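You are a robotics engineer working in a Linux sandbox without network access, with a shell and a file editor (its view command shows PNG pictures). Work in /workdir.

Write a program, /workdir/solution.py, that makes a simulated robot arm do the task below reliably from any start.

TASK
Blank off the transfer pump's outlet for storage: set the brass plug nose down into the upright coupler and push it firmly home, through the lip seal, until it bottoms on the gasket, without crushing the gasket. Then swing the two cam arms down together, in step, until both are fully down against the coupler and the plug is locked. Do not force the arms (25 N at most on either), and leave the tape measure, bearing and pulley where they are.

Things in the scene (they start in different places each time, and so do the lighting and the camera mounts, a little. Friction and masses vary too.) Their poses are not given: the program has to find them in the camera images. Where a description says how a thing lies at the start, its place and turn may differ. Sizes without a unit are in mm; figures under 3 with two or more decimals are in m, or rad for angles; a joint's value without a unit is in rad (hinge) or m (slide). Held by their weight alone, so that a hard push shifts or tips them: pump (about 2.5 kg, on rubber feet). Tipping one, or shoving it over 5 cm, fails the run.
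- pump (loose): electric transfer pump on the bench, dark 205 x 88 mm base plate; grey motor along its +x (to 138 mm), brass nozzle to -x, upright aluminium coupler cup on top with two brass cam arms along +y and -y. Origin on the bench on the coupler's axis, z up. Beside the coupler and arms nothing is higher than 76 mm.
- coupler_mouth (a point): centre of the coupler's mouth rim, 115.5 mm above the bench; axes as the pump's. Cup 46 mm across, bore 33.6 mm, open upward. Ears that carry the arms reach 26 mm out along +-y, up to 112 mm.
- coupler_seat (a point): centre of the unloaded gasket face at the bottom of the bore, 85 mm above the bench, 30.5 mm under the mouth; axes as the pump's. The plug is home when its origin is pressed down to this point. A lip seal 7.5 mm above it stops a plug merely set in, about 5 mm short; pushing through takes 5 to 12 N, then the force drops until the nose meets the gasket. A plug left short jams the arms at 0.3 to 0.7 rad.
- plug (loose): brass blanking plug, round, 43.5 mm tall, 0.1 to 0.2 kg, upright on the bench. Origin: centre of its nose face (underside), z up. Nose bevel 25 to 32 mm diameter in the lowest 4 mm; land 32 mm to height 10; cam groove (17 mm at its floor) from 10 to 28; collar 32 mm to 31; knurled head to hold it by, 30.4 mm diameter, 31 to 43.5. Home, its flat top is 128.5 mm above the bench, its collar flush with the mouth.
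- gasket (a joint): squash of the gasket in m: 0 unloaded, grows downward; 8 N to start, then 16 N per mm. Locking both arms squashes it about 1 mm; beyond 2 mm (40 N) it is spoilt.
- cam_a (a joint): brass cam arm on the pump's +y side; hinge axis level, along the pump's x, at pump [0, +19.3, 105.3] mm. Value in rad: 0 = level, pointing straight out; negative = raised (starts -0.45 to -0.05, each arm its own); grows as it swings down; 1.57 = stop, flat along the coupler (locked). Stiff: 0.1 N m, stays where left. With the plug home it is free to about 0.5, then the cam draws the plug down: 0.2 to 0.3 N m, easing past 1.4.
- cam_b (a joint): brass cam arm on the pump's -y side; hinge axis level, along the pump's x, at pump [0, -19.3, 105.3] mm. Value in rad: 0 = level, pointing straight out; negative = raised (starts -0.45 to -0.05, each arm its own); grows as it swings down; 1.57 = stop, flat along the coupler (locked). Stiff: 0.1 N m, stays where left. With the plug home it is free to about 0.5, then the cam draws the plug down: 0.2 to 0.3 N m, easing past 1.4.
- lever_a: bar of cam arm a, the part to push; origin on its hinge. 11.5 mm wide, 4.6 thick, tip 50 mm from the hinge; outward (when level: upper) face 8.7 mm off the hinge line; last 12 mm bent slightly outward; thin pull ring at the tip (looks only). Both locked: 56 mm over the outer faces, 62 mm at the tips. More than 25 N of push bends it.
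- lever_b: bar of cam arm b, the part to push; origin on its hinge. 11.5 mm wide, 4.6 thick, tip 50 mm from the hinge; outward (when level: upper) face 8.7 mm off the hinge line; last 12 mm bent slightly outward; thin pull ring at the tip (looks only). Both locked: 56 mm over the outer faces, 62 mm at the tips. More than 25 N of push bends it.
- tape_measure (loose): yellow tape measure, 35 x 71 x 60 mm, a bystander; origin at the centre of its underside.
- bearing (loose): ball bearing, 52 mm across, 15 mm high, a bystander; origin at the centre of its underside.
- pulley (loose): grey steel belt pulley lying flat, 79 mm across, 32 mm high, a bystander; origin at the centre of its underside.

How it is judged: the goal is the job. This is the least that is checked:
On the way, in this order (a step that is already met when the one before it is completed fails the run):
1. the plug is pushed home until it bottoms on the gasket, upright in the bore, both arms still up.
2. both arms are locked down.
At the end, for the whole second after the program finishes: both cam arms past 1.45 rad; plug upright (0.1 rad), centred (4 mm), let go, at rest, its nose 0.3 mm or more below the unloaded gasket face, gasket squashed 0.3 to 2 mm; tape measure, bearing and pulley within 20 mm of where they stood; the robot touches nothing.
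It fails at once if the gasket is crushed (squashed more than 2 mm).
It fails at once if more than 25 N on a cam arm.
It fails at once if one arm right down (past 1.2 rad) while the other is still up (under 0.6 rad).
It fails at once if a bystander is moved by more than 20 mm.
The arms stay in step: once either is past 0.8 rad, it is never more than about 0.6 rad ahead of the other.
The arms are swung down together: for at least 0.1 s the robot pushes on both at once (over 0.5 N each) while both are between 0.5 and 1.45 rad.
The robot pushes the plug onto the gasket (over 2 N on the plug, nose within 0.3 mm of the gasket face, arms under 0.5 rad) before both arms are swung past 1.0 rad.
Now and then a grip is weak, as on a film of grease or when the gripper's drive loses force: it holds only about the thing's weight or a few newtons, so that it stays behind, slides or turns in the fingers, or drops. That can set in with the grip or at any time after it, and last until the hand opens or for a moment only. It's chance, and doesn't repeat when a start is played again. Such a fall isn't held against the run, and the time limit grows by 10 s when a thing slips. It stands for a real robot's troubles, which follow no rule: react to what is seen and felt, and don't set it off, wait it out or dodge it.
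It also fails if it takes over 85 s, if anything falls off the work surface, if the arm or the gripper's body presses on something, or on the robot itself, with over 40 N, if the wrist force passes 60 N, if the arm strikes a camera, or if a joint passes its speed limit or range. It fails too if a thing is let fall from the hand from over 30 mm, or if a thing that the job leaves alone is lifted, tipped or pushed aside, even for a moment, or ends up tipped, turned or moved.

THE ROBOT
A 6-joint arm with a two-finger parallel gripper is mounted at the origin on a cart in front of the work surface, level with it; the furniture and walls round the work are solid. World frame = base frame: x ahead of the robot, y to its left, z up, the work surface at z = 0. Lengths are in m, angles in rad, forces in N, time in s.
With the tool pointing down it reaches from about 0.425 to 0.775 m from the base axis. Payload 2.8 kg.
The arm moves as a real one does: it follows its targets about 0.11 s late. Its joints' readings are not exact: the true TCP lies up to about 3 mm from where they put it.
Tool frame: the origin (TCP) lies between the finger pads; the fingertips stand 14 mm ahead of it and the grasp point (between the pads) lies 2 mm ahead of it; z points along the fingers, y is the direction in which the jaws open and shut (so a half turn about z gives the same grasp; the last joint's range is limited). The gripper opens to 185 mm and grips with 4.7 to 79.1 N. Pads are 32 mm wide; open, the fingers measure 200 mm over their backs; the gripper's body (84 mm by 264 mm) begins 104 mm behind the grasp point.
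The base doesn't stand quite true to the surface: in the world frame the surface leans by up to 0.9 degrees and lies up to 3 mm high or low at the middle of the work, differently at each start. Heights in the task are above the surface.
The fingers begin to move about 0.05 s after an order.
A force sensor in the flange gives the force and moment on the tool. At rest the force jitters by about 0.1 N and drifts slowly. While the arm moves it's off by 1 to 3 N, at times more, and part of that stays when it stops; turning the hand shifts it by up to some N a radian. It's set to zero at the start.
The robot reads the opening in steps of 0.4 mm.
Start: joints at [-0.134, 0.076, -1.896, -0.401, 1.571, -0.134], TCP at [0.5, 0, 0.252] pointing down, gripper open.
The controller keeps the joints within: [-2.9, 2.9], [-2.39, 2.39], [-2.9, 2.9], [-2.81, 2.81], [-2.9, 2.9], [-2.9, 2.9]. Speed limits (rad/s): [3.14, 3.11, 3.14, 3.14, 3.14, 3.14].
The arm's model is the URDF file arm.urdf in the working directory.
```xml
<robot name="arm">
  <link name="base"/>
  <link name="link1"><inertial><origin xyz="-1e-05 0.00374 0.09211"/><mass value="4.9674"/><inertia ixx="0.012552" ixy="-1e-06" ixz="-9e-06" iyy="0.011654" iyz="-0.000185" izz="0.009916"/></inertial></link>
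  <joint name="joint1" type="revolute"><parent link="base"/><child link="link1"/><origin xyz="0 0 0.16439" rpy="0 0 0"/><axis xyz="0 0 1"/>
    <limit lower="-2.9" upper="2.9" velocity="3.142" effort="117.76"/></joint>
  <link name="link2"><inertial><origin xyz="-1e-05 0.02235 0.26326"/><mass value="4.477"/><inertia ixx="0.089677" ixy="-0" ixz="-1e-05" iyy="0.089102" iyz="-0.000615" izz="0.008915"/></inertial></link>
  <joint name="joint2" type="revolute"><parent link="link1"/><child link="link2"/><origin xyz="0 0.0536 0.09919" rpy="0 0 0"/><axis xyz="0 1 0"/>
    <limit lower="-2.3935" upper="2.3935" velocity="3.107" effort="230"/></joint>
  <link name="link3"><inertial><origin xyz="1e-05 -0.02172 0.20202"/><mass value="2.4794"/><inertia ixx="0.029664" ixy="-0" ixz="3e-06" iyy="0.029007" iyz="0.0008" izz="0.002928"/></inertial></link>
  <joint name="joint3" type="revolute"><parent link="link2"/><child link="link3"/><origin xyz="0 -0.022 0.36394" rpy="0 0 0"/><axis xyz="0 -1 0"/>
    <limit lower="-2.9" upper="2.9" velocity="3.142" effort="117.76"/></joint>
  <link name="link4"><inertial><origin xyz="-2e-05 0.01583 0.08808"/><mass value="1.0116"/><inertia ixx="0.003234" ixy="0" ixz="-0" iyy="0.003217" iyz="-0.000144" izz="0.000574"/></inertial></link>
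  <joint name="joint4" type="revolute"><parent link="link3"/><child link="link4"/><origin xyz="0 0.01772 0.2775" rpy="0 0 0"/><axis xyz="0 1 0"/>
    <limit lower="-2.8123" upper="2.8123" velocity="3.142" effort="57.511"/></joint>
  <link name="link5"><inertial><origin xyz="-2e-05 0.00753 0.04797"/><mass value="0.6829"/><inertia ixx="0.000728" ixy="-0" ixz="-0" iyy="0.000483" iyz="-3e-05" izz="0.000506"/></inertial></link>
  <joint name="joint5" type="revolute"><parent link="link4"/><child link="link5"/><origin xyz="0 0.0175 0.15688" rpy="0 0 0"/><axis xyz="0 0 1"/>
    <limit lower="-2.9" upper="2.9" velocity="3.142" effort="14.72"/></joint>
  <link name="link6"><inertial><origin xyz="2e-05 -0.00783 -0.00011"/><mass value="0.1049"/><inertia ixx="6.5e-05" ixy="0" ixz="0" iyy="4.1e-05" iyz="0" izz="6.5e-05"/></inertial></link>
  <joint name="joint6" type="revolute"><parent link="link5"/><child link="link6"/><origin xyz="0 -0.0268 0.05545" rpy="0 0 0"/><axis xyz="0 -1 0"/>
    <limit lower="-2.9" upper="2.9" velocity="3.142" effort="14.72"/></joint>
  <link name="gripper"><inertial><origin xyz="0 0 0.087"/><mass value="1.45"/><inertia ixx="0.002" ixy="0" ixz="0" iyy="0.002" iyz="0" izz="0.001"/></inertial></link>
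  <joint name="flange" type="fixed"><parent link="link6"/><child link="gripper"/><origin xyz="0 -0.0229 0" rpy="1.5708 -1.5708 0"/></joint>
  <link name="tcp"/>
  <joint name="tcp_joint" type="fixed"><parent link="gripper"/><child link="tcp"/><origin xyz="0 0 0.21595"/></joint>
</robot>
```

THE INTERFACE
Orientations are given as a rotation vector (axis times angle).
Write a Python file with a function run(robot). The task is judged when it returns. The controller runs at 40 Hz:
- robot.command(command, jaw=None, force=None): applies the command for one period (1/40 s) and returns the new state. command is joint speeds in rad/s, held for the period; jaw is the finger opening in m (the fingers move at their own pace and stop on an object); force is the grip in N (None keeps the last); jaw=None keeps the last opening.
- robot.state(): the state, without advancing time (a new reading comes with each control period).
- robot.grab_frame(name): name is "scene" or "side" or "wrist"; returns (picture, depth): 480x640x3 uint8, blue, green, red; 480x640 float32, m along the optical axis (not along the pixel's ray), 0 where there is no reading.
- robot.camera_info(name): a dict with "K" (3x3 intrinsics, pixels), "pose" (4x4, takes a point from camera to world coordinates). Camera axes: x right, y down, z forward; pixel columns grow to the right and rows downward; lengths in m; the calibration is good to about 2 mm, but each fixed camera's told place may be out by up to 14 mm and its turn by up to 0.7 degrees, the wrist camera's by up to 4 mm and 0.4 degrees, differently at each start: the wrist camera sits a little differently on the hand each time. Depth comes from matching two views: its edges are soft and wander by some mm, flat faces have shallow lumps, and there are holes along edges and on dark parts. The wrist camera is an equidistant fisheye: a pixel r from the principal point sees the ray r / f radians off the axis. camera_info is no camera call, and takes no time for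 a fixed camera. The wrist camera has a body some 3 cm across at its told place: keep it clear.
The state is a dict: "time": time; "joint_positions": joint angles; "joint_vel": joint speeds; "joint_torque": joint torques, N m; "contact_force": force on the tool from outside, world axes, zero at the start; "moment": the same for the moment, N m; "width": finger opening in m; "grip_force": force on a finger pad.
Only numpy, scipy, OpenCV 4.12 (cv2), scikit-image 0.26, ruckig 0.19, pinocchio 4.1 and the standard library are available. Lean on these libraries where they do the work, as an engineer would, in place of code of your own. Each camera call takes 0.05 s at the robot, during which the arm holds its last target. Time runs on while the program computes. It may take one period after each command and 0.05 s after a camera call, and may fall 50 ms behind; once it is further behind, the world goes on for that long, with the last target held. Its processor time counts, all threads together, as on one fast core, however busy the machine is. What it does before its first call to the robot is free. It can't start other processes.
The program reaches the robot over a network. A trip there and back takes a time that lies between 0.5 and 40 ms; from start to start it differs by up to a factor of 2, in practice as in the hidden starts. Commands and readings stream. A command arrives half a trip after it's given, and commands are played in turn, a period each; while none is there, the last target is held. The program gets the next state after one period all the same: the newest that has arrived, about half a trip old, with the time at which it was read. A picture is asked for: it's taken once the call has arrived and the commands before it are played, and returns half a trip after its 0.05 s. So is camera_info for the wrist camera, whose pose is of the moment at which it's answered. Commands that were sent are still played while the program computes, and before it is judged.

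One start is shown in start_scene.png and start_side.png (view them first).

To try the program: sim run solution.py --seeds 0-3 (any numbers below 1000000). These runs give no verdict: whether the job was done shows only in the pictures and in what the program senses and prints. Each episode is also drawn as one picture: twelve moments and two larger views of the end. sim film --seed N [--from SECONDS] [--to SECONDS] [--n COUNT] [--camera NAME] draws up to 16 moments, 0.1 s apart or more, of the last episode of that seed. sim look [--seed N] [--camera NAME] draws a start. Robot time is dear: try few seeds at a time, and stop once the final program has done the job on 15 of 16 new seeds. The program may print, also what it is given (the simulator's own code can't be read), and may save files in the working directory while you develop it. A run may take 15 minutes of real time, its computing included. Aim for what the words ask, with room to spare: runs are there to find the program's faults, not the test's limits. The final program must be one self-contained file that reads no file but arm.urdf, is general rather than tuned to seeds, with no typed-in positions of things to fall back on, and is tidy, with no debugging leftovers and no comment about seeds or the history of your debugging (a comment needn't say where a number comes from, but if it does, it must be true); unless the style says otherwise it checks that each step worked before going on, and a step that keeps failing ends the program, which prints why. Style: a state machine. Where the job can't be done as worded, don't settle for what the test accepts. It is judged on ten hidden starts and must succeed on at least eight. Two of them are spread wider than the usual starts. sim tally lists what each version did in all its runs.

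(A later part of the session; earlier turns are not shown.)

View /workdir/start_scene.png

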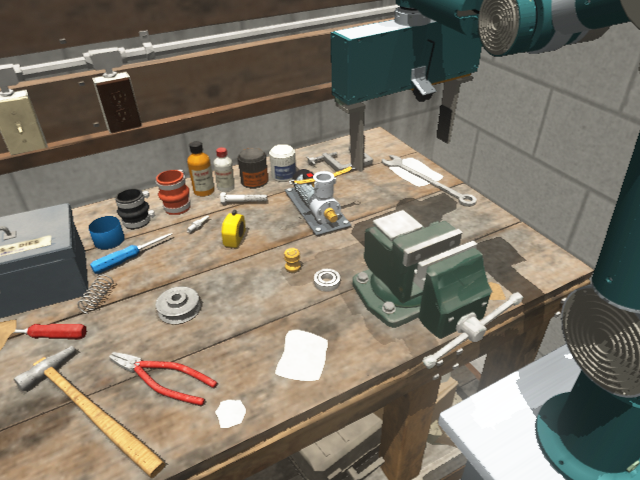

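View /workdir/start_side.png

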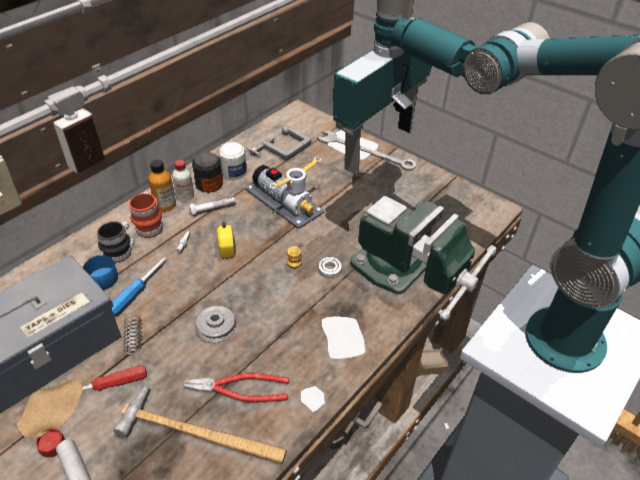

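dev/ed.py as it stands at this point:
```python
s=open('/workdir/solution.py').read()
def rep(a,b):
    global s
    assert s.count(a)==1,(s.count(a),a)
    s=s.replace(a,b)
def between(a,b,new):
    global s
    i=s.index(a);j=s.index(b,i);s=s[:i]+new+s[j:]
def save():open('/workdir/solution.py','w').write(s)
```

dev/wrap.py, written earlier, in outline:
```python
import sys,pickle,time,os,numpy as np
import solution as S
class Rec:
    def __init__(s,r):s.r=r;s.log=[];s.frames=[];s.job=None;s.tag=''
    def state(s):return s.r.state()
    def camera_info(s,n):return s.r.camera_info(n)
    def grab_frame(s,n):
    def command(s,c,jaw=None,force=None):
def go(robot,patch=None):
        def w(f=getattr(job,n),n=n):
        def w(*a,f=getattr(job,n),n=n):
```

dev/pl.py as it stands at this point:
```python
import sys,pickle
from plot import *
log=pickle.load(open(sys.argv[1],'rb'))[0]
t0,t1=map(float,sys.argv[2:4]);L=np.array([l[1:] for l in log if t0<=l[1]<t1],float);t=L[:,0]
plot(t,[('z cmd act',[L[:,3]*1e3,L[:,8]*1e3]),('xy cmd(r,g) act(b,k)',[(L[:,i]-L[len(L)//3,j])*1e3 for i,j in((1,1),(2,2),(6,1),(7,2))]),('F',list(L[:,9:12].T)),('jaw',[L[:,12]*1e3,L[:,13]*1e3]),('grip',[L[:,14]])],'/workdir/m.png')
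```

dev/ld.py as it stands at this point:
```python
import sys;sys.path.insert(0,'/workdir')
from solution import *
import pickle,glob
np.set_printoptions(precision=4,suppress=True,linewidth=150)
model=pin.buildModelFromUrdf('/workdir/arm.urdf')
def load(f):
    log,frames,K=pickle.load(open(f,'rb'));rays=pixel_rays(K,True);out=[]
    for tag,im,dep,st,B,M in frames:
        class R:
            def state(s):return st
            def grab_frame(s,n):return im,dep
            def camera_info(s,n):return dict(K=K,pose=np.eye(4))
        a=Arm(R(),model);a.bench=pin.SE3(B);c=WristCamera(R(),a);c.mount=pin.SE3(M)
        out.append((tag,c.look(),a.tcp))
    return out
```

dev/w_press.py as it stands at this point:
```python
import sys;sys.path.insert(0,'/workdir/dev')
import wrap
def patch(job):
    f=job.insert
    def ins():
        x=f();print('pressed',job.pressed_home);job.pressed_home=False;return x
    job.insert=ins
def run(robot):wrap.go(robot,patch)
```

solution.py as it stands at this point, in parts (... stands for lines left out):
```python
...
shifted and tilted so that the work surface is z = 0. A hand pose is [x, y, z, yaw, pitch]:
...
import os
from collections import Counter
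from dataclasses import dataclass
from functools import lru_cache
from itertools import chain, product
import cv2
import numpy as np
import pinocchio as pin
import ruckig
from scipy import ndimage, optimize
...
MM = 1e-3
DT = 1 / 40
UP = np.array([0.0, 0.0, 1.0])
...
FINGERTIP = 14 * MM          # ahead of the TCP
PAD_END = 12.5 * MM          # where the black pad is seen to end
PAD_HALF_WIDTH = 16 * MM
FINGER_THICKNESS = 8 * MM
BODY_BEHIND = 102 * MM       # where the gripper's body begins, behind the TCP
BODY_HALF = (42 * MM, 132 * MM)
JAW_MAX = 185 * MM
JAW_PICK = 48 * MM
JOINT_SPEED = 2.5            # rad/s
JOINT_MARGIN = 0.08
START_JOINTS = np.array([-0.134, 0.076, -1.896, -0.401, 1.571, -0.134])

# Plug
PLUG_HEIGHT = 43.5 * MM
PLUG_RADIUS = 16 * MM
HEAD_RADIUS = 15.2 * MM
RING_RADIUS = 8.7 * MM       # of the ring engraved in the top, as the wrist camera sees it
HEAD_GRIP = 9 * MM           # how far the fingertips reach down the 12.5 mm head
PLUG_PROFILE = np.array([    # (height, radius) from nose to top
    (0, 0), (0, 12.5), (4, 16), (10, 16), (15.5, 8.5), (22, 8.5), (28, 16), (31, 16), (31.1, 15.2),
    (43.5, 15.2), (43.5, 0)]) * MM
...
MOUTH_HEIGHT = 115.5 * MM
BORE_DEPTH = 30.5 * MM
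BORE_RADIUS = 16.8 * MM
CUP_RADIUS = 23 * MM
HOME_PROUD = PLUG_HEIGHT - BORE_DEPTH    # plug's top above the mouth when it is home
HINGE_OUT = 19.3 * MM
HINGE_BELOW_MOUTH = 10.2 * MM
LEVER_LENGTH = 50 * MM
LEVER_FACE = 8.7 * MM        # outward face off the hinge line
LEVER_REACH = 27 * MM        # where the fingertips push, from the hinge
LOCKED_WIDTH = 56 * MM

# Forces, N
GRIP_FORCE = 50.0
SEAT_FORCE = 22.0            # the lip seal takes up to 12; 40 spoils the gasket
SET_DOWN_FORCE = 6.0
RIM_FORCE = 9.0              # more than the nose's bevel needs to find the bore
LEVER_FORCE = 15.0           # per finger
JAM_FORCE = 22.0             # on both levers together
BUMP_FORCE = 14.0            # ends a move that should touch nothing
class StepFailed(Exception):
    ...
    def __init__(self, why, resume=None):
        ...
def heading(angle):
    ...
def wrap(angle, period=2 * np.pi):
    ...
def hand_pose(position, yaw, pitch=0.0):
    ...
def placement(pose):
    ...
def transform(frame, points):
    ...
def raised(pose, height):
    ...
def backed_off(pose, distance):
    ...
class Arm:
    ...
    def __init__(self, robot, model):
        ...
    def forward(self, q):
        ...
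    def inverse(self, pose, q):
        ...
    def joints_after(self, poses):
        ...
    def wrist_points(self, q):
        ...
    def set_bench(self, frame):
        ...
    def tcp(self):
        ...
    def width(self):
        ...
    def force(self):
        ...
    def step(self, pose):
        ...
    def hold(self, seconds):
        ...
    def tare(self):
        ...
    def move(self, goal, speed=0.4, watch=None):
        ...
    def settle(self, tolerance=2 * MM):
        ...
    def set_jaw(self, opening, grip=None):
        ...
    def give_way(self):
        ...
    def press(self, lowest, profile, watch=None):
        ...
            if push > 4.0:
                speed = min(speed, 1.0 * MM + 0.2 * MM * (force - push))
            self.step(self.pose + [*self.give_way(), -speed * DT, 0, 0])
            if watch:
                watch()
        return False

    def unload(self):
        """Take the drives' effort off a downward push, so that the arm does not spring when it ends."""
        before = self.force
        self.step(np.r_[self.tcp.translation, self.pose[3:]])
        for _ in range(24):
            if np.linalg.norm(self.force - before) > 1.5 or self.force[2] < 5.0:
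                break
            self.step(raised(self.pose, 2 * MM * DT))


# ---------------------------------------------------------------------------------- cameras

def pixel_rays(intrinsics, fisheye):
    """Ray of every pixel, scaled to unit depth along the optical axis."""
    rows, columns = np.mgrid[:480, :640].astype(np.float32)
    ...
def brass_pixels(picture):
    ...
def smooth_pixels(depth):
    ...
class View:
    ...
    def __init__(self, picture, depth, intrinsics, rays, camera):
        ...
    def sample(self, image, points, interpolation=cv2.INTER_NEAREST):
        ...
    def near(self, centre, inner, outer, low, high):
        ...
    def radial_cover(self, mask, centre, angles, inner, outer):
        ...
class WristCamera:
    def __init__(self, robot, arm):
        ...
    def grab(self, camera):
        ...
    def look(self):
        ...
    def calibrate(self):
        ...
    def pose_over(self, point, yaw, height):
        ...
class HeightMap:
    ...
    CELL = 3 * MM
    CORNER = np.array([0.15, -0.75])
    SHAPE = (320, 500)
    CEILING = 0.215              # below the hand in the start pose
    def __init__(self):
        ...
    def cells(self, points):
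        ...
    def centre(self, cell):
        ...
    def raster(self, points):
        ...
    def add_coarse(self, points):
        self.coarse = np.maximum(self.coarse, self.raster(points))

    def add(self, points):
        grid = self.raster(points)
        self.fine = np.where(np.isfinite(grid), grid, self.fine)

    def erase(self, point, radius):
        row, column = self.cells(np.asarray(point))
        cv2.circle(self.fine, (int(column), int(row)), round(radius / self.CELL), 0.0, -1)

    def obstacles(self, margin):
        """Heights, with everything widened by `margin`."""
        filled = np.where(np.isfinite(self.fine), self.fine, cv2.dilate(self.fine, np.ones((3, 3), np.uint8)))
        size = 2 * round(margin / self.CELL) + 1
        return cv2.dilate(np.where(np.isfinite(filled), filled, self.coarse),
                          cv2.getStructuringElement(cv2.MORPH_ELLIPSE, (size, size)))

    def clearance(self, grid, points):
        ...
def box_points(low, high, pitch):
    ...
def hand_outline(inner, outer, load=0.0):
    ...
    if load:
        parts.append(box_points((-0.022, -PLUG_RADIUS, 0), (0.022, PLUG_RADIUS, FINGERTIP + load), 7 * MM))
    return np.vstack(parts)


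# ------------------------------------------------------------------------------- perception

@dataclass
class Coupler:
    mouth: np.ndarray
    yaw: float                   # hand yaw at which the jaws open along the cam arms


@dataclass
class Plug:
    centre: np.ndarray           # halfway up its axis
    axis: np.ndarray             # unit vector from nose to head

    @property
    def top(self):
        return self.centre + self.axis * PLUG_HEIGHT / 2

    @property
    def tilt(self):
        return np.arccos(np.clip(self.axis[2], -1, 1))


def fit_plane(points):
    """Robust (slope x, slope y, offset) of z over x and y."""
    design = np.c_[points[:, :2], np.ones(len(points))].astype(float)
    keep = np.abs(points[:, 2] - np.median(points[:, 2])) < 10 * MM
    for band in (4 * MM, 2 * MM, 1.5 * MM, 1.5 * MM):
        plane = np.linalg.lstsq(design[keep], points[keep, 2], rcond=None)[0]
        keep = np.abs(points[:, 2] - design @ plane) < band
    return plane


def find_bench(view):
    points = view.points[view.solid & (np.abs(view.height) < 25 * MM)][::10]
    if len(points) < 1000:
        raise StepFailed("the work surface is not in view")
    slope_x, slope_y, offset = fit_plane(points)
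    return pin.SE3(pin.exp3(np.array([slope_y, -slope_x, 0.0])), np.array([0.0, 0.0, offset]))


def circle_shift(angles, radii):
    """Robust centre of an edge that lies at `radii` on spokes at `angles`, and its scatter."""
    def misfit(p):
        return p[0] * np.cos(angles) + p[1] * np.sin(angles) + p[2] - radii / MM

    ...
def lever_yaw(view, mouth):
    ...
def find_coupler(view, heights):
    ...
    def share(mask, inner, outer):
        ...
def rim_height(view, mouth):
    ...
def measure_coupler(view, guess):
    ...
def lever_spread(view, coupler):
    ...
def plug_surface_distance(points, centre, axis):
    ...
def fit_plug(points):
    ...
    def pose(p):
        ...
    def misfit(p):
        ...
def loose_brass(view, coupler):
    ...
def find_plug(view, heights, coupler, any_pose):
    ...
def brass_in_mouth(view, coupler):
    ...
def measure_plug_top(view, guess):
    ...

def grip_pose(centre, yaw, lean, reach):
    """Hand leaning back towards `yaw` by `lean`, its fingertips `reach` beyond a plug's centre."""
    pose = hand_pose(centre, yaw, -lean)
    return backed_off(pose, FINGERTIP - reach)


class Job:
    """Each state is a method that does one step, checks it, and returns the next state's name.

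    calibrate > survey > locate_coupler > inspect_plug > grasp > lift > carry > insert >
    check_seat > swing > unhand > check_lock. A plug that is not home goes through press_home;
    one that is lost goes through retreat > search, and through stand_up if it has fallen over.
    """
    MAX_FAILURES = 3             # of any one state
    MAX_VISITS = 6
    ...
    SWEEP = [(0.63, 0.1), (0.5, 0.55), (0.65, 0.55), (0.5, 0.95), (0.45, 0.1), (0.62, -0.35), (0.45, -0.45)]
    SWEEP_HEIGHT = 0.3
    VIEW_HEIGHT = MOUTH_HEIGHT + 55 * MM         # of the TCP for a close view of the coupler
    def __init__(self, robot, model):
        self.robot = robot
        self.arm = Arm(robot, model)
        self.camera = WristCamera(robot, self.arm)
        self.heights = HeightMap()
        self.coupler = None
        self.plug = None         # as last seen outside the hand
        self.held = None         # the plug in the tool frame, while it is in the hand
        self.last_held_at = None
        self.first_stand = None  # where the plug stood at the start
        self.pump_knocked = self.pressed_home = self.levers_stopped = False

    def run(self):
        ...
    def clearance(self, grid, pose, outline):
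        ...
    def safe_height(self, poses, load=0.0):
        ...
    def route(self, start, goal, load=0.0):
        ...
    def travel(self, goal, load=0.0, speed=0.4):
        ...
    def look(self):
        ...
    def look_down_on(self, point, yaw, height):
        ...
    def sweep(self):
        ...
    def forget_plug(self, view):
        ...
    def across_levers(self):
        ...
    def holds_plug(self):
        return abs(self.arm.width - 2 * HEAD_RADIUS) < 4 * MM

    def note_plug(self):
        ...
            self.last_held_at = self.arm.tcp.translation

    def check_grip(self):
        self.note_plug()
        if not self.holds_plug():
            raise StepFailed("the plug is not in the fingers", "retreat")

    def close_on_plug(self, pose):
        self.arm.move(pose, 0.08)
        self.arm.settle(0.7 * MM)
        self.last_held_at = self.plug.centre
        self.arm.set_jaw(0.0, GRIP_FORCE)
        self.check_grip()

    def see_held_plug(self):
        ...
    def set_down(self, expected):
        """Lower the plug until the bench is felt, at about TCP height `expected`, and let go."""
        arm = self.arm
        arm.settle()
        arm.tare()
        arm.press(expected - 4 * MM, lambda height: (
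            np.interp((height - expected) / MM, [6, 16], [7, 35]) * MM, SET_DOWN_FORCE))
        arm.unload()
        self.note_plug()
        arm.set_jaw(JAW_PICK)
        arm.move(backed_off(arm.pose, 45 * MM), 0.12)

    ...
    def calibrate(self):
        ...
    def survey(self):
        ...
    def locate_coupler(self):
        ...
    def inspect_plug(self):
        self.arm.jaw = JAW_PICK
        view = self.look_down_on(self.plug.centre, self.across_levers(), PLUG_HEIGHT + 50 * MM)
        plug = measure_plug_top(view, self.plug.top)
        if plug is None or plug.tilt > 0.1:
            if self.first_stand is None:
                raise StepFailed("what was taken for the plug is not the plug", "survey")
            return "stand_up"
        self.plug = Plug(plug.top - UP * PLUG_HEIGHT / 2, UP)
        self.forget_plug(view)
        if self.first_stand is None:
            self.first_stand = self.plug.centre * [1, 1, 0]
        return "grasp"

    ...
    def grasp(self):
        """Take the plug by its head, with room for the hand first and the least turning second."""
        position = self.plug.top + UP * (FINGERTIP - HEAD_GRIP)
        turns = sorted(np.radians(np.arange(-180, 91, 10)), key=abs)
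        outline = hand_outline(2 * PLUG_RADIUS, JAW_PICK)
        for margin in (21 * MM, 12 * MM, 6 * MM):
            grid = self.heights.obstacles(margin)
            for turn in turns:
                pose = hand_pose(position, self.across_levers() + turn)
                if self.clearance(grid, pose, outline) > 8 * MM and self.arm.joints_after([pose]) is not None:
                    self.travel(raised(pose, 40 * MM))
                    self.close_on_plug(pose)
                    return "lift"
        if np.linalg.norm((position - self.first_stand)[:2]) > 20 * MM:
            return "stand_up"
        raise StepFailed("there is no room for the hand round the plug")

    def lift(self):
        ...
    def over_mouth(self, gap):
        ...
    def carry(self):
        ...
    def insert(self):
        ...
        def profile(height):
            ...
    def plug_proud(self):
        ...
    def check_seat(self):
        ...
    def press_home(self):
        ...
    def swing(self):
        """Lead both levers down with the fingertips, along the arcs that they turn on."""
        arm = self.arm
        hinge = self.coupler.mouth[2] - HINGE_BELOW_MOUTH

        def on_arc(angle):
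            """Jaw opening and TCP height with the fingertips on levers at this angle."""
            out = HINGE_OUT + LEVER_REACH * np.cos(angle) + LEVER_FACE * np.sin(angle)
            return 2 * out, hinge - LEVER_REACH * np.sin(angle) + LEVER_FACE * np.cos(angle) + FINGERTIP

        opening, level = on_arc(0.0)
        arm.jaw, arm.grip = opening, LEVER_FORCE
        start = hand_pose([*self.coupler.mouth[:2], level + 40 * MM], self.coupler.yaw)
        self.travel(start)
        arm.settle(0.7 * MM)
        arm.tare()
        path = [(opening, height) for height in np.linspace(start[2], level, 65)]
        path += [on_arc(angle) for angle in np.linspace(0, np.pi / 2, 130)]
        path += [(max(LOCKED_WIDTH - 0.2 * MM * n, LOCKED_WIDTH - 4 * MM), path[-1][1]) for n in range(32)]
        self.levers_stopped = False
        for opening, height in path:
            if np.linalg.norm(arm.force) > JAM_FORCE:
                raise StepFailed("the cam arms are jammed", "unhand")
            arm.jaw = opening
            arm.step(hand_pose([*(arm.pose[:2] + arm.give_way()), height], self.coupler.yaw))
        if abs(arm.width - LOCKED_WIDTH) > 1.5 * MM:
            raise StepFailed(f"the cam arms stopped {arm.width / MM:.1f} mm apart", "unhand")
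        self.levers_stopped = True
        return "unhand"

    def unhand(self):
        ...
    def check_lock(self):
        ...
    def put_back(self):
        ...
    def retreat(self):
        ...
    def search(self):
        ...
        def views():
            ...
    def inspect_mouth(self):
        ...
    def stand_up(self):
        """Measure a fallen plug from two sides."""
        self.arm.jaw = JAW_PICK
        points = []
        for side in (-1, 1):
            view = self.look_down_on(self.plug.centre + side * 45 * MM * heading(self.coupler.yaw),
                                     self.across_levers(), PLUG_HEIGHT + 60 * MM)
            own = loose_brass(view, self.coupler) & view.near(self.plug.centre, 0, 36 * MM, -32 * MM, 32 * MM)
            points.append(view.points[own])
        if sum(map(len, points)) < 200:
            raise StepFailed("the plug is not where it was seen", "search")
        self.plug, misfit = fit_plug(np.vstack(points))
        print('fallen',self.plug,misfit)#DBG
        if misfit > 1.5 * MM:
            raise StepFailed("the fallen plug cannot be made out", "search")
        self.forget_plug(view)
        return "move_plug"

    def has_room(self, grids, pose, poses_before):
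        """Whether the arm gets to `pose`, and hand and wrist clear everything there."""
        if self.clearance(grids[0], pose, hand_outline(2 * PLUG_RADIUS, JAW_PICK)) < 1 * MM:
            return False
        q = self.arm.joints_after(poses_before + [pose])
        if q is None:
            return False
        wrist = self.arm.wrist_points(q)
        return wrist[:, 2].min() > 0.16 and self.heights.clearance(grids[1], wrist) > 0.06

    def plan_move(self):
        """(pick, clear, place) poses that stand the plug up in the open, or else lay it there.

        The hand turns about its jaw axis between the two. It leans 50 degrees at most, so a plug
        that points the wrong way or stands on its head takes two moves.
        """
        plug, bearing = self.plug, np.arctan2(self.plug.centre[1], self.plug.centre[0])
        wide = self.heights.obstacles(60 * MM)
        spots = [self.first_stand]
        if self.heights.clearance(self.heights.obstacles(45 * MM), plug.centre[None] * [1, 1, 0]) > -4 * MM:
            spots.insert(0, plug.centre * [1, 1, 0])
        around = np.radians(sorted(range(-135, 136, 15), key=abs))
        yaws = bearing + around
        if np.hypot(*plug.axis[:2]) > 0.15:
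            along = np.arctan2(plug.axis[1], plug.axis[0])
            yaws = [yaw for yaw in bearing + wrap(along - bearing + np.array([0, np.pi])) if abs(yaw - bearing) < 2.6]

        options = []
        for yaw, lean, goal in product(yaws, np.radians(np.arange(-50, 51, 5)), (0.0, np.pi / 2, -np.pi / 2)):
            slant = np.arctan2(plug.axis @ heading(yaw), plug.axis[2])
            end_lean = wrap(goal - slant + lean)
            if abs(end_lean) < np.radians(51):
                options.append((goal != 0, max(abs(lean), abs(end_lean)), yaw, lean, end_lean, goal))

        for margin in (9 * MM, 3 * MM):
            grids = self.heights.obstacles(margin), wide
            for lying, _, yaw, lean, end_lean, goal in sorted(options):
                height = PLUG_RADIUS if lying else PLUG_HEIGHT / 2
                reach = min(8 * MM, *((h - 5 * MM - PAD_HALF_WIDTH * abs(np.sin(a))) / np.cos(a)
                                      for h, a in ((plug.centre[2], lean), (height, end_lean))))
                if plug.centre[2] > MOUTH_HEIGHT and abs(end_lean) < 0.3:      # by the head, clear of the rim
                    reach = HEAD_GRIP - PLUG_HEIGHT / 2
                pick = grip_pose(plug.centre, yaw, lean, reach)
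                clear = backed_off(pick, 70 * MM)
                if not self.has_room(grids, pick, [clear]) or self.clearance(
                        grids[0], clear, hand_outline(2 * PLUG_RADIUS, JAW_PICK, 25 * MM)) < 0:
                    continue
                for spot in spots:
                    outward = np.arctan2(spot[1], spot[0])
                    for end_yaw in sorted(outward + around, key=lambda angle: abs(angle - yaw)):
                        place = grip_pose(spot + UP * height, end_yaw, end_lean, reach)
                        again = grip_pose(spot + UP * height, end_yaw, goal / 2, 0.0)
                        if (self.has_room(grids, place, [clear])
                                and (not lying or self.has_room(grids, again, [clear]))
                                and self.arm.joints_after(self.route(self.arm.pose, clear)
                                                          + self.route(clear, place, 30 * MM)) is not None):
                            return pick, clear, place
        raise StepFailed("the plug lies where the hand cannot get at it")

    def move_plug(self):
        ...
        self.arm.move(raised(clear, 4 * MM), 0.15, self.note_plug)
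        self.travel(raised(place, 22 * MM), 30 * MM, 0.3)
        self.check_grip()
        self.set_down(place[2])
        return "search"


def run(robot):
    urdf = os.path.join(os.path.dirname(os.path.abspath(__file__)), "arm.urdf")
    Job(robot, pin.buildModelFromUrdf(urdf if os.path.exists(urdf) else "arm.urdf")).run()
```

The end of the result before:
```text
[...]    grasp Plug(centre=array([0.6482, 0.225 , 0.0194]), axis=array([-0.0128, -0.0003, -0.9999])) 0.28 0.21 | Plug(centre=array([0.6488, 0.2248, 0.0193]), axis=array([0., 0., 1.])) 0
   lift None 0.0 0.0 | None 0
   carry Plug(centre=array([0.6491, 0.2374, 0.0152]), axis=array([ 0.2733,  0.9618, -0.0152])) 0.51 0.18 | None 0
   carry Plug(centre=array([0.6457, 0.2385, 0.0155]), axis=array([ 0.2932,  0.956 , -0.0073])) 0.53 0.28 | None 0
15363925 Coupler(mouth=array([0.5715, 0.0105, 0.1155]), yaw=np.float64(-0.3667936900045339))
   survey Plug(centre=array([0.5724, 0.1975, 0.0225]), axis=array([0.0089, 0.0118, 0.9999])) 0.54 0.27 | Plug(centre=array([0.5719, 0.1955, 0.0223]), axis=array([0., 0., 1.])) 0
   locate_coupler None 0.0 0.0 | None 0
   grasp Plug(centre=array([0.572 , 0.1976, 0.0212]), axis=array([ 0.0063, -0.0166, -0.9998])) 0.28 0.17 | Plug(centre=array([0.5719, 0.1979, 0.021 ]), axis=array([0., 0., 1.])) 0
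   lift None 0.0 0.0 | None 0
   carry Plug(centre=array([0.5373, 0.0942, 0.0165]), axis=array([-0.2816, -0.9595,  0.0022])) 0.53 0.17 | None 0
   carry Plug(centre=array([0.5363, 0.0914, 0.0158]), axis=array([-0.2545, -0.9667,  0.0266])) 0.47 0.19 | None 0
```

```bash
cd /workdir/dev; python - <<'E'
from ed import *
between("    def erase(self","    def obstacles",'''    def floor_under(self, point):
        """The place on the bench below a point, at the height at which the bench is seen there."""
        row, column = self.cells(np.asarray(point))
        patch = self.fine[max(row - 30, 0):row + 30, max(column - 30, 0):column + 30]
        bench = patch[np.abs(patch) < 6 * MM]
        return np.array([point[0], point[1], np.median(bench) - 0.5 * MM if len(bench) else 0.0])

    def erase(self, point, radius):
        row, column = self.cells(np.asarray(point))
        cv2.circle(self.fine, (int(column), int(row)), round(radius / self.CELL), self.floor_under(point)[2], -1)

''')
rep("self.first_stand = self.plug.centre * [1, 1, 0]","self.first_stand = self.heights.floor_under(self.plug.centre)")
rep('''        spots = [self.first_stand]
        if self.heights.clearance(self.heights.obstacles(45 * MM), plug.centre[None] * [1, 1, 0]) > -4 * MM:
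            spots.insert(0, plug.centre * [1, 1, 0])
''','''        floor = self.heights.floor_under(plug.centre)
        in_the_open = self.heights.clearance(self.heights.obstacles(45 * MM), floor[None]) > -4 * MM
        spots = [floor, self.first_stand] if in_the_open else [self.first_stand]
''')
rep("((plug.centre[2], lean), (height","((plug.centre[2] - floor[2], lean), (height")
rep('''        print('fallen',''','''        if abs(self.plug.axis[2]) > 0.95:        # on end: the engraved ring tells which end is up
            ring = measure_plug_top(view, self.plug.centre + UP * PLUG_HEIGHT / 2)
            self.plug.axis = self.plug.axis * np.sign(self.plug.axis[2]) * (1 if ring else -1)
        print('fallen',''')
save()
E
cat > drop.py <<'E'
import sys;sys.path.insert(0,'/workdir/dev')
import wrap as W,numpy as np
def make(cond,n=8,jaw=.034,force=None):
    def patch(job):
        r=job.robot;c=r.command;S={'n':0}
        def command(v,jaw_=None,**k):
            if S['n']==0 and cond(job,r.tag):S['n']=1;print('** FORCED at',job.arm.state['time'],job.arm.pose)
            if 0<S['n']<=n:
                S['n']+=1
                if force:k['force']=force
                else:k['jaw']=jaw
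            return c(v,**k)
        r.command=command
    return lambda robot:W.go(robot,patch)
def dist(job):return np.linalg.norm((job.arm.pose[:3]-job.coupler.mouth)[:2])
E
cat > d_mid.py <<'E'
import sys;sys.path.insert(0,'/workdir/dev')
from drop import *
run=make(lambda j,t:t=='carry' and dist(j)<.15)
E
cd ..; cat > dev/sum.sh <<'E'
grep -vE "calibrate$|drawn|mount|printed" | sed -e 's/np.float64//g; s/(forces smoothed.*limit)//; s/array//g' | cut -c1-170 | awk '/^ +[0-9.]+ s  [a-z_]+$/{printf "%s:%s ",$1,$3;n=1;next}{if(n)print "";n=0;print}'
E
sim run dev/d_mid.py --seeds 13-15 | sh dev/sum.sh
```

```text
seed 13: ran (16.52 s, 0.72 s of it while the program computed)
  peaks : {'wrist_N': 4.03, 'joint_speed': 0.61}
0.1:survey 0.6:locate_coupler 2.1:inspect_plug 4.5:grasp 6.6:lift 
           see_held_plug (([-0.0003,  0.0001,  0.0058]), ([-0.0016,  0.0169, -0.9999]))
7.4:carry 
    ** FORCED at 9.225 [0.5534 0.2403 0.1961 1.3687 0.    ]
             failed: the plug is not in the fingers
10.4:retreat 11.7:search 12.3:stand_up 
    fallen Plug(centre=([0.5158, 0.1756, 0.0167]), axis=([ 0.2597, -0.9656, -0.0099])) 0.0006065164769000132
14.9:move_plug 
    Giving up in 'move_plug': the plug lies where the hand cannot get at it.
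    /workdir/dev/r_15676400.pkl
seed 14: ran (39.08 s, 0.55 s of it while the program computed)
  peaks : {'wrist_N': 21.31, 'joint_speed': 0.63}
0.1:survey 0.7:locate_coupler 2.6:inspect_plug 4.2:grasp 6.3:lift 
           see_held_plug (([ 0.0003, -0.0002,  0.0053]), ([ 0.003 ,  0.0043, -1.    ]))
7.1:carry 
    ** FORCED at 8.175 [0.6407 0.2043 0.1809 1.703  0.    ]
             failed: the plug is not in the fingers
9.1:retreat 10.3:search 11.2:inspect_plug 12.3:grasp 14.8:lift 
           see_held_plug (([-0.0001, -0.0002,  0.0056]), ([-0.0032,  0.0124, -0.9999]))
15.5:carry 
           see_held_plug (([-0.0001, -0.0001,  0.0056]), ([ 0.0016,  0.0038, -1.    ]))
17.7:insert 
    depth 0.0312 True [-6.6538  0.7992 21.5938] 50.09477823972702
26.9:check_seat 
           plug_proud 0.0147
28.4:swing 35.3:unhand 36.8:check_lock 
           plug_proud 0.0124
    spread 0.0325
    The plug is home and both cam arms are locked.
    /workdir/dev/r_15701026.pkl
seed 15: ran (15.55 s, 0.64 s of it while the program computed)
  peaks : {'wrist_N': 3.46, 'joint_speed': 0.68}
0.1:survey 0.6:locate_coupler 2.4:inspect_plug 4.2:grasp 6.3:lift 
           see_held_plug (([0.0001, 0.    , 0.0049]), ([ 0.005 , -0.0035, -1.    ]))
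7.0:carry 
    ** FORCED at 8.2917 [0.572  0.1574 0.1941 1.2009 0.    ]
             failed: the plug is not in the fingers
9.5:retreat 10.7:search 11.4:stand_up 
    fallen Plug(centre=([0.5273, 0.0766, 0.0158]), axis=([-0.9727, -0.232 ,  0.0014])) 0.00037885162645284607
14.0:move_plug 
    Giving up in 'move_plug': the plug lies where the hand cannot get at it.
    /workdir/dev/r_15679572.pkl
3 run
```

```bash
cd /workdir; python -c "
import pickle,cv2,numpy as np
r=[]
for f in '15676400 15679572'.split():
    F=pickle.load(open(f'dev/r_{f}.pkl','rb'))[1];r.append(np.hstack([F[-3][1][:360],F[-2][1][:360],F[-1][1][:360]]))
cv2.imwrite('m2.png',np.vstack(r))"; python dev/pl.py dev/r_15701026.pkl 18 37
```

View /workdir/m2.png

View /workdir/m.png

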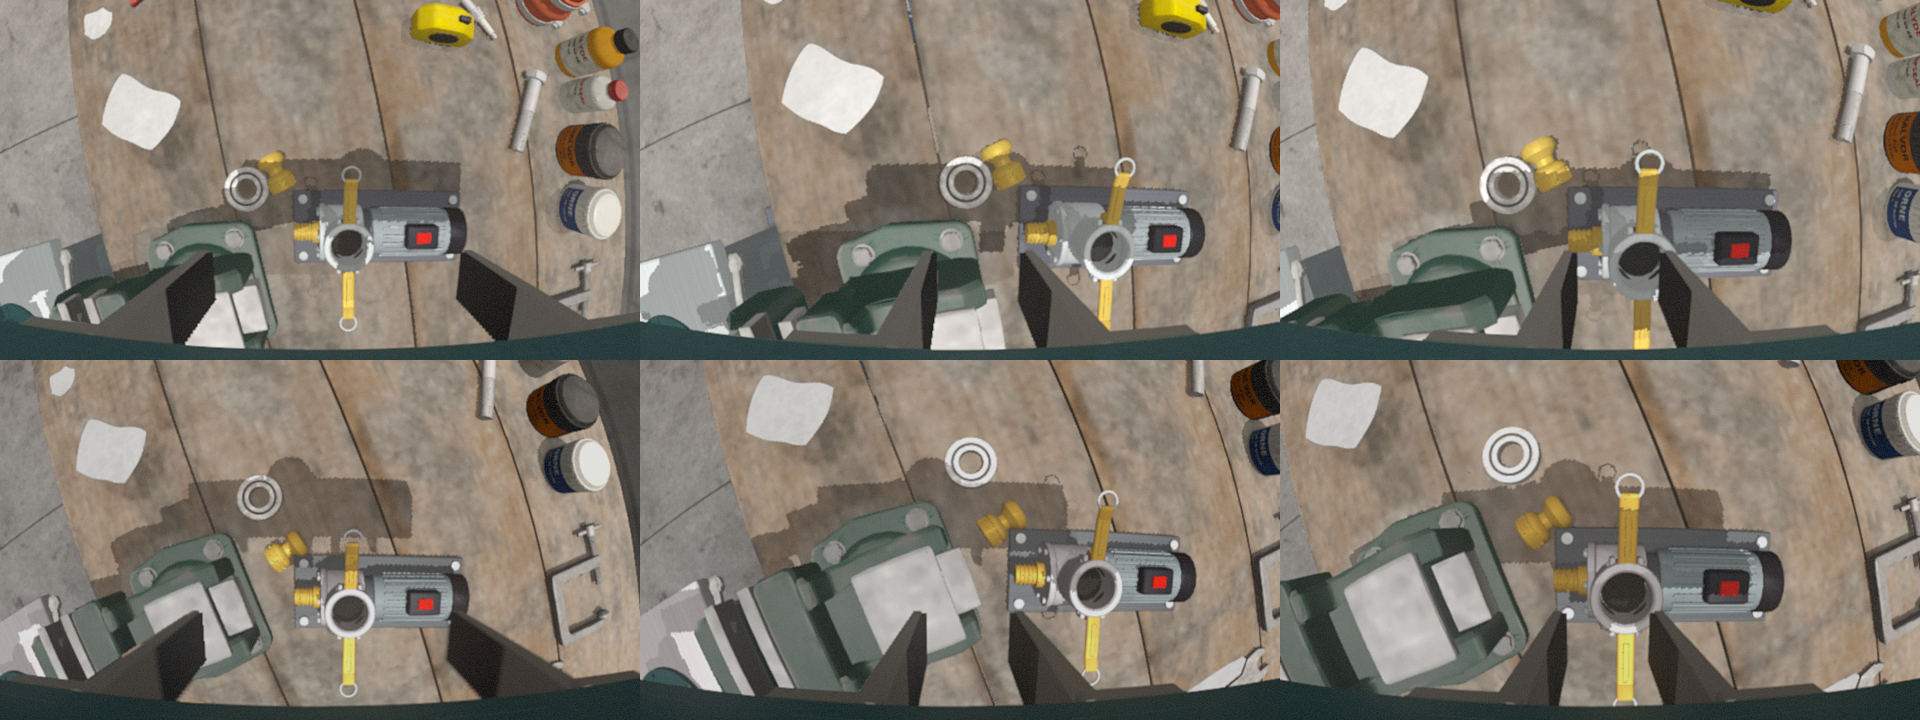

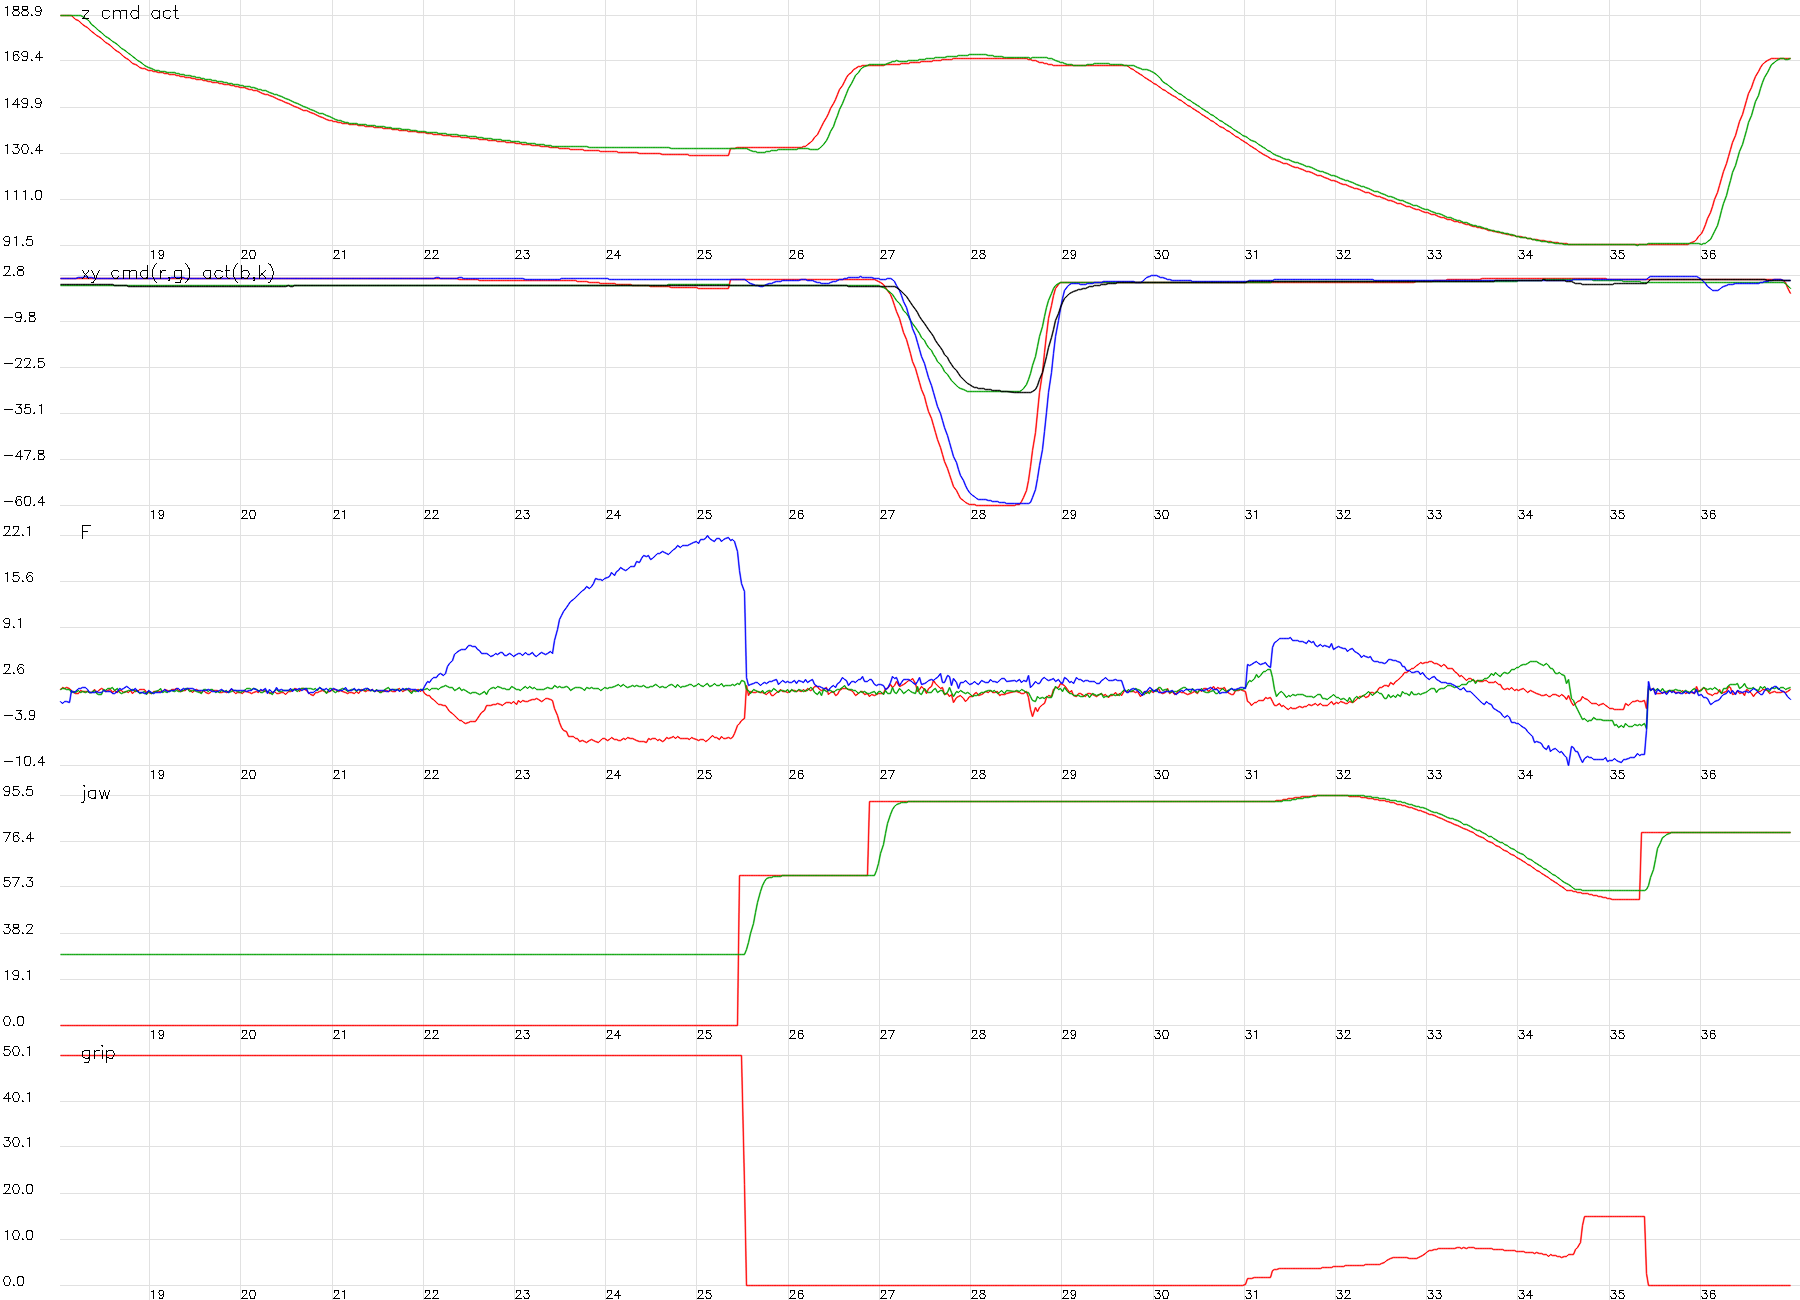

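```bash
cd /workdir/dev; python - <<'E'
from ed import *
between("    def unload(self):","# -------",'''    def unload(self):
        """Ease off a downward push, so that neither arm nor gasket springs when the hand lets go."""
        self.step(np.r_[self.tcp.translation, self.pose[3:]])
        for _ in range(50):
            if self.force[2] < 9.0:
                break
            self.step(self.pose + [*self.give_way(), 2 * MM * DT, 0, 0])


''')
rep('''        self.levers_stopped = False
        for opening, height in path:
''','''        self.levers_stopped, sink = False, 0.0
        for opening, height in path:
''')
rep('''            arm.jaw = opening
            arm.step(hand_pose([*(arm.pose[:2] + arm.give_way()), height], self.coupler.yaw))
''','''            if height < hinge + FINGERTIP:       # the pads cling to the levers: never let them lift the pump
                sink = min(sink + 0.7 * MM * max(3.0 - arm.force[2], 0.0) * DT, 2.5 * MM)
            arm.jaw = opening
            arm.step(hand_pose([*(arm.pose[:2] + arm.give_way()), height - sink], self.coupler.yaw))
''')
rep("LEVER_REACH = 27","LEVER_REACH = 26")
rep("return abs(self.arm.width - 2 * HEAD_RADIUS) < 4 * MM","return abs(self.arm.width - self.grip_width) < 4 * MM")
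rep('''    def close_on_plug(self, pose):
''','''    def close_on_plug(self, pose, width):
        self.grip_width = width
''')
rep("self.close_on_plug(pose)","self.close_on_plug(pose, 2 * HEAD_RADIUS)")
rep("        self.last_held_at = None\n","        self.grip_width = self.last_held_at = None\n")
rep('''        arm.set_jaw(JAW_PICK)
        arm.move(backed_off(arm.pose, 45''','''        arm.set_jaw(self.grip_width + JAW_SLACK)
        arm.move(backed_off(arm.pose, 45''')
rep("JAW_PICK = 48 * MM\n","JAW_PICK = 48 * MM\nJAW_SLACK = 12 * MM          # opening beyond the plug's size where room is short\n")
rep('''class Job:''','''@dataclass
class Regrip:
    """A way to take a fallen plug and to turn it about the jaw axis before setting it down."""
    yaw: float
    lean: float
    end_lean: float
    width: float
    head: float | None           # heading of the head afterwards, from the hand's yaw; None: upright


def regrips(plug):
    """The ways to move a plug, the best first.

    The hand leans 50 degrees at most, so a plug that points the wrong way, is hemmed in or stands
    on its head is first laid down in the open, and stood up by a second move.
    """
    bearing, along = np.arctan2(plug.centre[1], plug.centre[0]), np.arctan2(plug.axis[1], plug.axis[0])
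    leans = np.radians(np.arange(-50, 51, 5))
    on_end = np.hypot(*plug.axis[:2]) < 0.15
    yaws = bearing + np.radians(np.arange(-120, 121, 30)) if on_end else along + np.array([0, np.pi])
    ways = []
    for yaw, lean, (goal, head) in product(yaws, leans, ((0.0, None), (np.pi / 2, 0.0), (-np.pi / 2, np.pi))):
        end_lean = wrap(goal - np.arctan2(plug.axis @ heading(yaw), plug.axis[2]) + lean)
        if abs(end_lean) < np.radians(51):
            ways.append(Regrip(bearing + wrap(yaw - bearing), lean, end_lean, 2 * PLUG_RADIUS, head))
    if abs(plug.axis[2]) < 0.25:                 # end to end
        for head, lean in product((np.pi / 2, -np.pi / 2), leans):
            ways.append(Regrip(bearing + wrap(along - head - bearing), lean, 0.0, PLUG_HEIGHT, head))
    return sorted(ways, key=lambda way: (way.head is not None, max(abs(way.lean), abs(way.end_lean))))


class Job:''')
between("    def has_room(","def run(robot)",'''    def has_room(self, grids, pose, width):
        """Whether the arm gets to `pose`, and hand and wrist clear everything there."""
        if self.clearance(grids[0], pose, hand_outline(width, width + JAW_SLACK)) < 1 * MM:
            return False
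        q = self.arm.joints_after([pose])
        if q is None:
            return False
        wrist = self.arm.wrist_points(q)
        return wrist[:, 2].min() > 0.16 and self.heights.clearance(grids[1], wrist) > 0.06

    def plan_move(self):
        """The first regrip that has room, with its pick, withdrawn and place poses."""
        plug, floor = self.plug, self.heights.floor_under(self.plug.centre)
        in_the_open = self.heights.clearance(self.heights.obstacles(45 * MM), floor[None]) > -4 * MM
        spots = [floor, self.first_stand] if in_the_open else [self.first_stand]
        wide = self.heights.obstacles(60 * MM)
        roomy = self.heights.obstacles(9 * MM), wide
        for grids, shallower in ((roomy, 0.0), ((self.heights.obstacles(3 * MM), wide), 0.0),
                                 ((self.heights.obstacles(3 * MM), wide), 5 * MM),
                                 ((self.heights.obstacles(3 * MM), wide), 11 * MM)):
            for way in regrips(plug):
                height = PLUG_HEIGHT / 2 if way.head is None else PLUG_RADIUS
                reach = min(8 * MM, *((room - 5 * MM - PAD_HALF_WIDTH * abs(np.sin(lean))) / np.cos(lean) for room, lean
                                      in ((plug.centre[2] - floor[2], way.lean), (height, way.end_lean)))) - shallower
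                if plug.centre[2] > MOUTH_HEIGHT and abs(way.end_lean) < 0.3:    # by the head, clear of the rim
                    reach = HEAD_GRIP - PLUG_HEIGHT / 2
                elif reach < (-3.5 * MM if way.width == PLUG_HEIGHT else 2 * MM - 6 * MM * abs(np.sin(way.lean))):
                    continue
                pick = grip_pose(plug.centre, way.yaw, way.lean, reach)
                withdrawn = backed_off(pick, 70 * MM)
                if not self.has_room(grids, pick, way.width) or self.clearance(
                        grids[0], withdrawn, hand_outline(way.width, way.width + JAW_SLACK, 25 * MM)) < 0:
                    continue
                for spot in spots:
                    place = self.plan_place(roomy, way, spot + UP * height, reach, withdrawn)
                    if place is not None:
                        return way, pick, withdrawn, place
        raise StepFailed("the plug lies where the hand cannot get at it")

    def plan_place(self, grids, way, centre, reach, withdrawn):
        """Pose for setting the plug down at `centre` such that it can be taken up again, or None."""
        outward = np.arctan2(centre[1], centre[0])
        for yaw in sorted(outward + np.radians(np.arange(-135, 136, 15)), key=lambda yaw: abs(yaw - way.yaw)):
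            place = grip_pose(centre, yaw, way.end_lean, reach)
            if not self.has_room(grids, place, way.width):
                continue
            if way.head is not None:
                head = wrap(yaw + way.head - outward)
                if abs(head) > np.pi / 2 or not self.has_room(
                        grids, grip_pose(centre, outward + head, np.pi / 4, -2 * MM), 2 * PLUG_RADIUS):
                    continue
            journey = self.route(self.arm.pose, withdrawn) + self.route(withdrawn, place, 30 * MM)
            if self.arm.joints_after(journey) is not None:
                return place
        return None

    def move_plug(self):
        self.pump_knocked |= np.linalg.norm((self.plug.centre - self.coupler.mouth)[:2]) < 0.15
        way, pick, withdrawn, place = self.plan_move()
        print('plan',way,pick,place)#DBG
        self.arm.jaw = way.width + JAW_SLACK
        self.travel(withdrawn)
        self.close_on_plug(pick, way.width)
        self.arm.move(raised(pick, 4 * MM), 0.1, self.note_plug)
        self.arm.move(raised(withdrawn, 4 * MM), 0.15, self.note_plug)
        self.travel(raised(place, 22 * MM), 30 * MM, 0.3)
        self.check_grip()
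        self.set_down(place[2])
        return "search"


''')
save()
E
cat > replay.py <<'E'
from ld import *
import time
def job_from(f,first):
    log,frames,K=pickle.load(open(f,'rb'));V=load(f);st=frames[-1][3]
    class R:
        def state(s):return st
        def camera_info(s,n):return dict(K=K,pose=np.eye(4))
    j=Job(R(),model);j.arm.bench=pin.SE3(frames[-1][4]);j.arm.pose=np.array(log[-1][2:7]);j.arm.jaw=.048
    for tag,v,T in V[2:]:
        j.heights.add(v.points[v.solid]);j.coupler=find_coupler(v,j.heights) or j.coupler
        if tag=='inspect_plug':
            j.plug=find_plug(v,j.heights,j.coupler,False);j.forget_plug(v);j.first_stand=j.heights.floor_under(j.plug.centre)
    j.plug=find_plug(V[-1][1],j.heights,j.coupler,True);j.forget_plug(V[-1][1]);return j
if __name__=='__main__':
  ims=[]
  for f in sys.argv[1:]:
    j=job_from(f,None);t=time.process_time()
    try:print(j.plan_move())
    except StepFailed as e:print(e)
    print(time.process_time()-t,j.plug)
    g=j.heights.obstacles(0);r,c=j.heights.cells(j.plug.centre)
    im=cv2.applyColorMap(np.clip(np.sqrt(np.clip(g[r-60:r+60,c-60:c+60],0,1)/.18)*255,0,255).astype('u1'),20)[::-1,::-1];im=cv2.resize(im,None,fx=7,fy=7,interpolation=0);cv2.circle(im,(416,416),37,(255,255,255));ims.append(im)
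  cv2.imwrite('/workdir/m.png',np.hstack(ims))
E
cd ..; python dev/replay.py dev/r_15676400.pkl dev/r_15679572.pkl
```

View /workdir/m.png

```text
the plug lies where the hand cannot get at it
0.07337231500000008 Plug(centre=array([0.516 , 0.1759, 0.0162]), axis=array([ 0.2642, -0.9645, -0.0044]))
(Regrip(yaw=np.float64(1.7960621173462175), lean=np.float64(0.8726646259971648), end_lean=0.0, width=0.043500000000000004, head=1.5707963267948966), array([ 0.5253,  0.0874,  0.0249,  1.7961, -0.8727]), array([ 0.5133,  0.1397,  0.0699,  1.7961, -0.8727]), array([ 0.5721,  0.1975,  0.0287, -0.7147, -0.    ]))
0.051878810000000275 Plug(centre=array([0.5277, 0.0768, 0.0158]), axis=array([-0.9747, -0.2234,  0.0005]))
```

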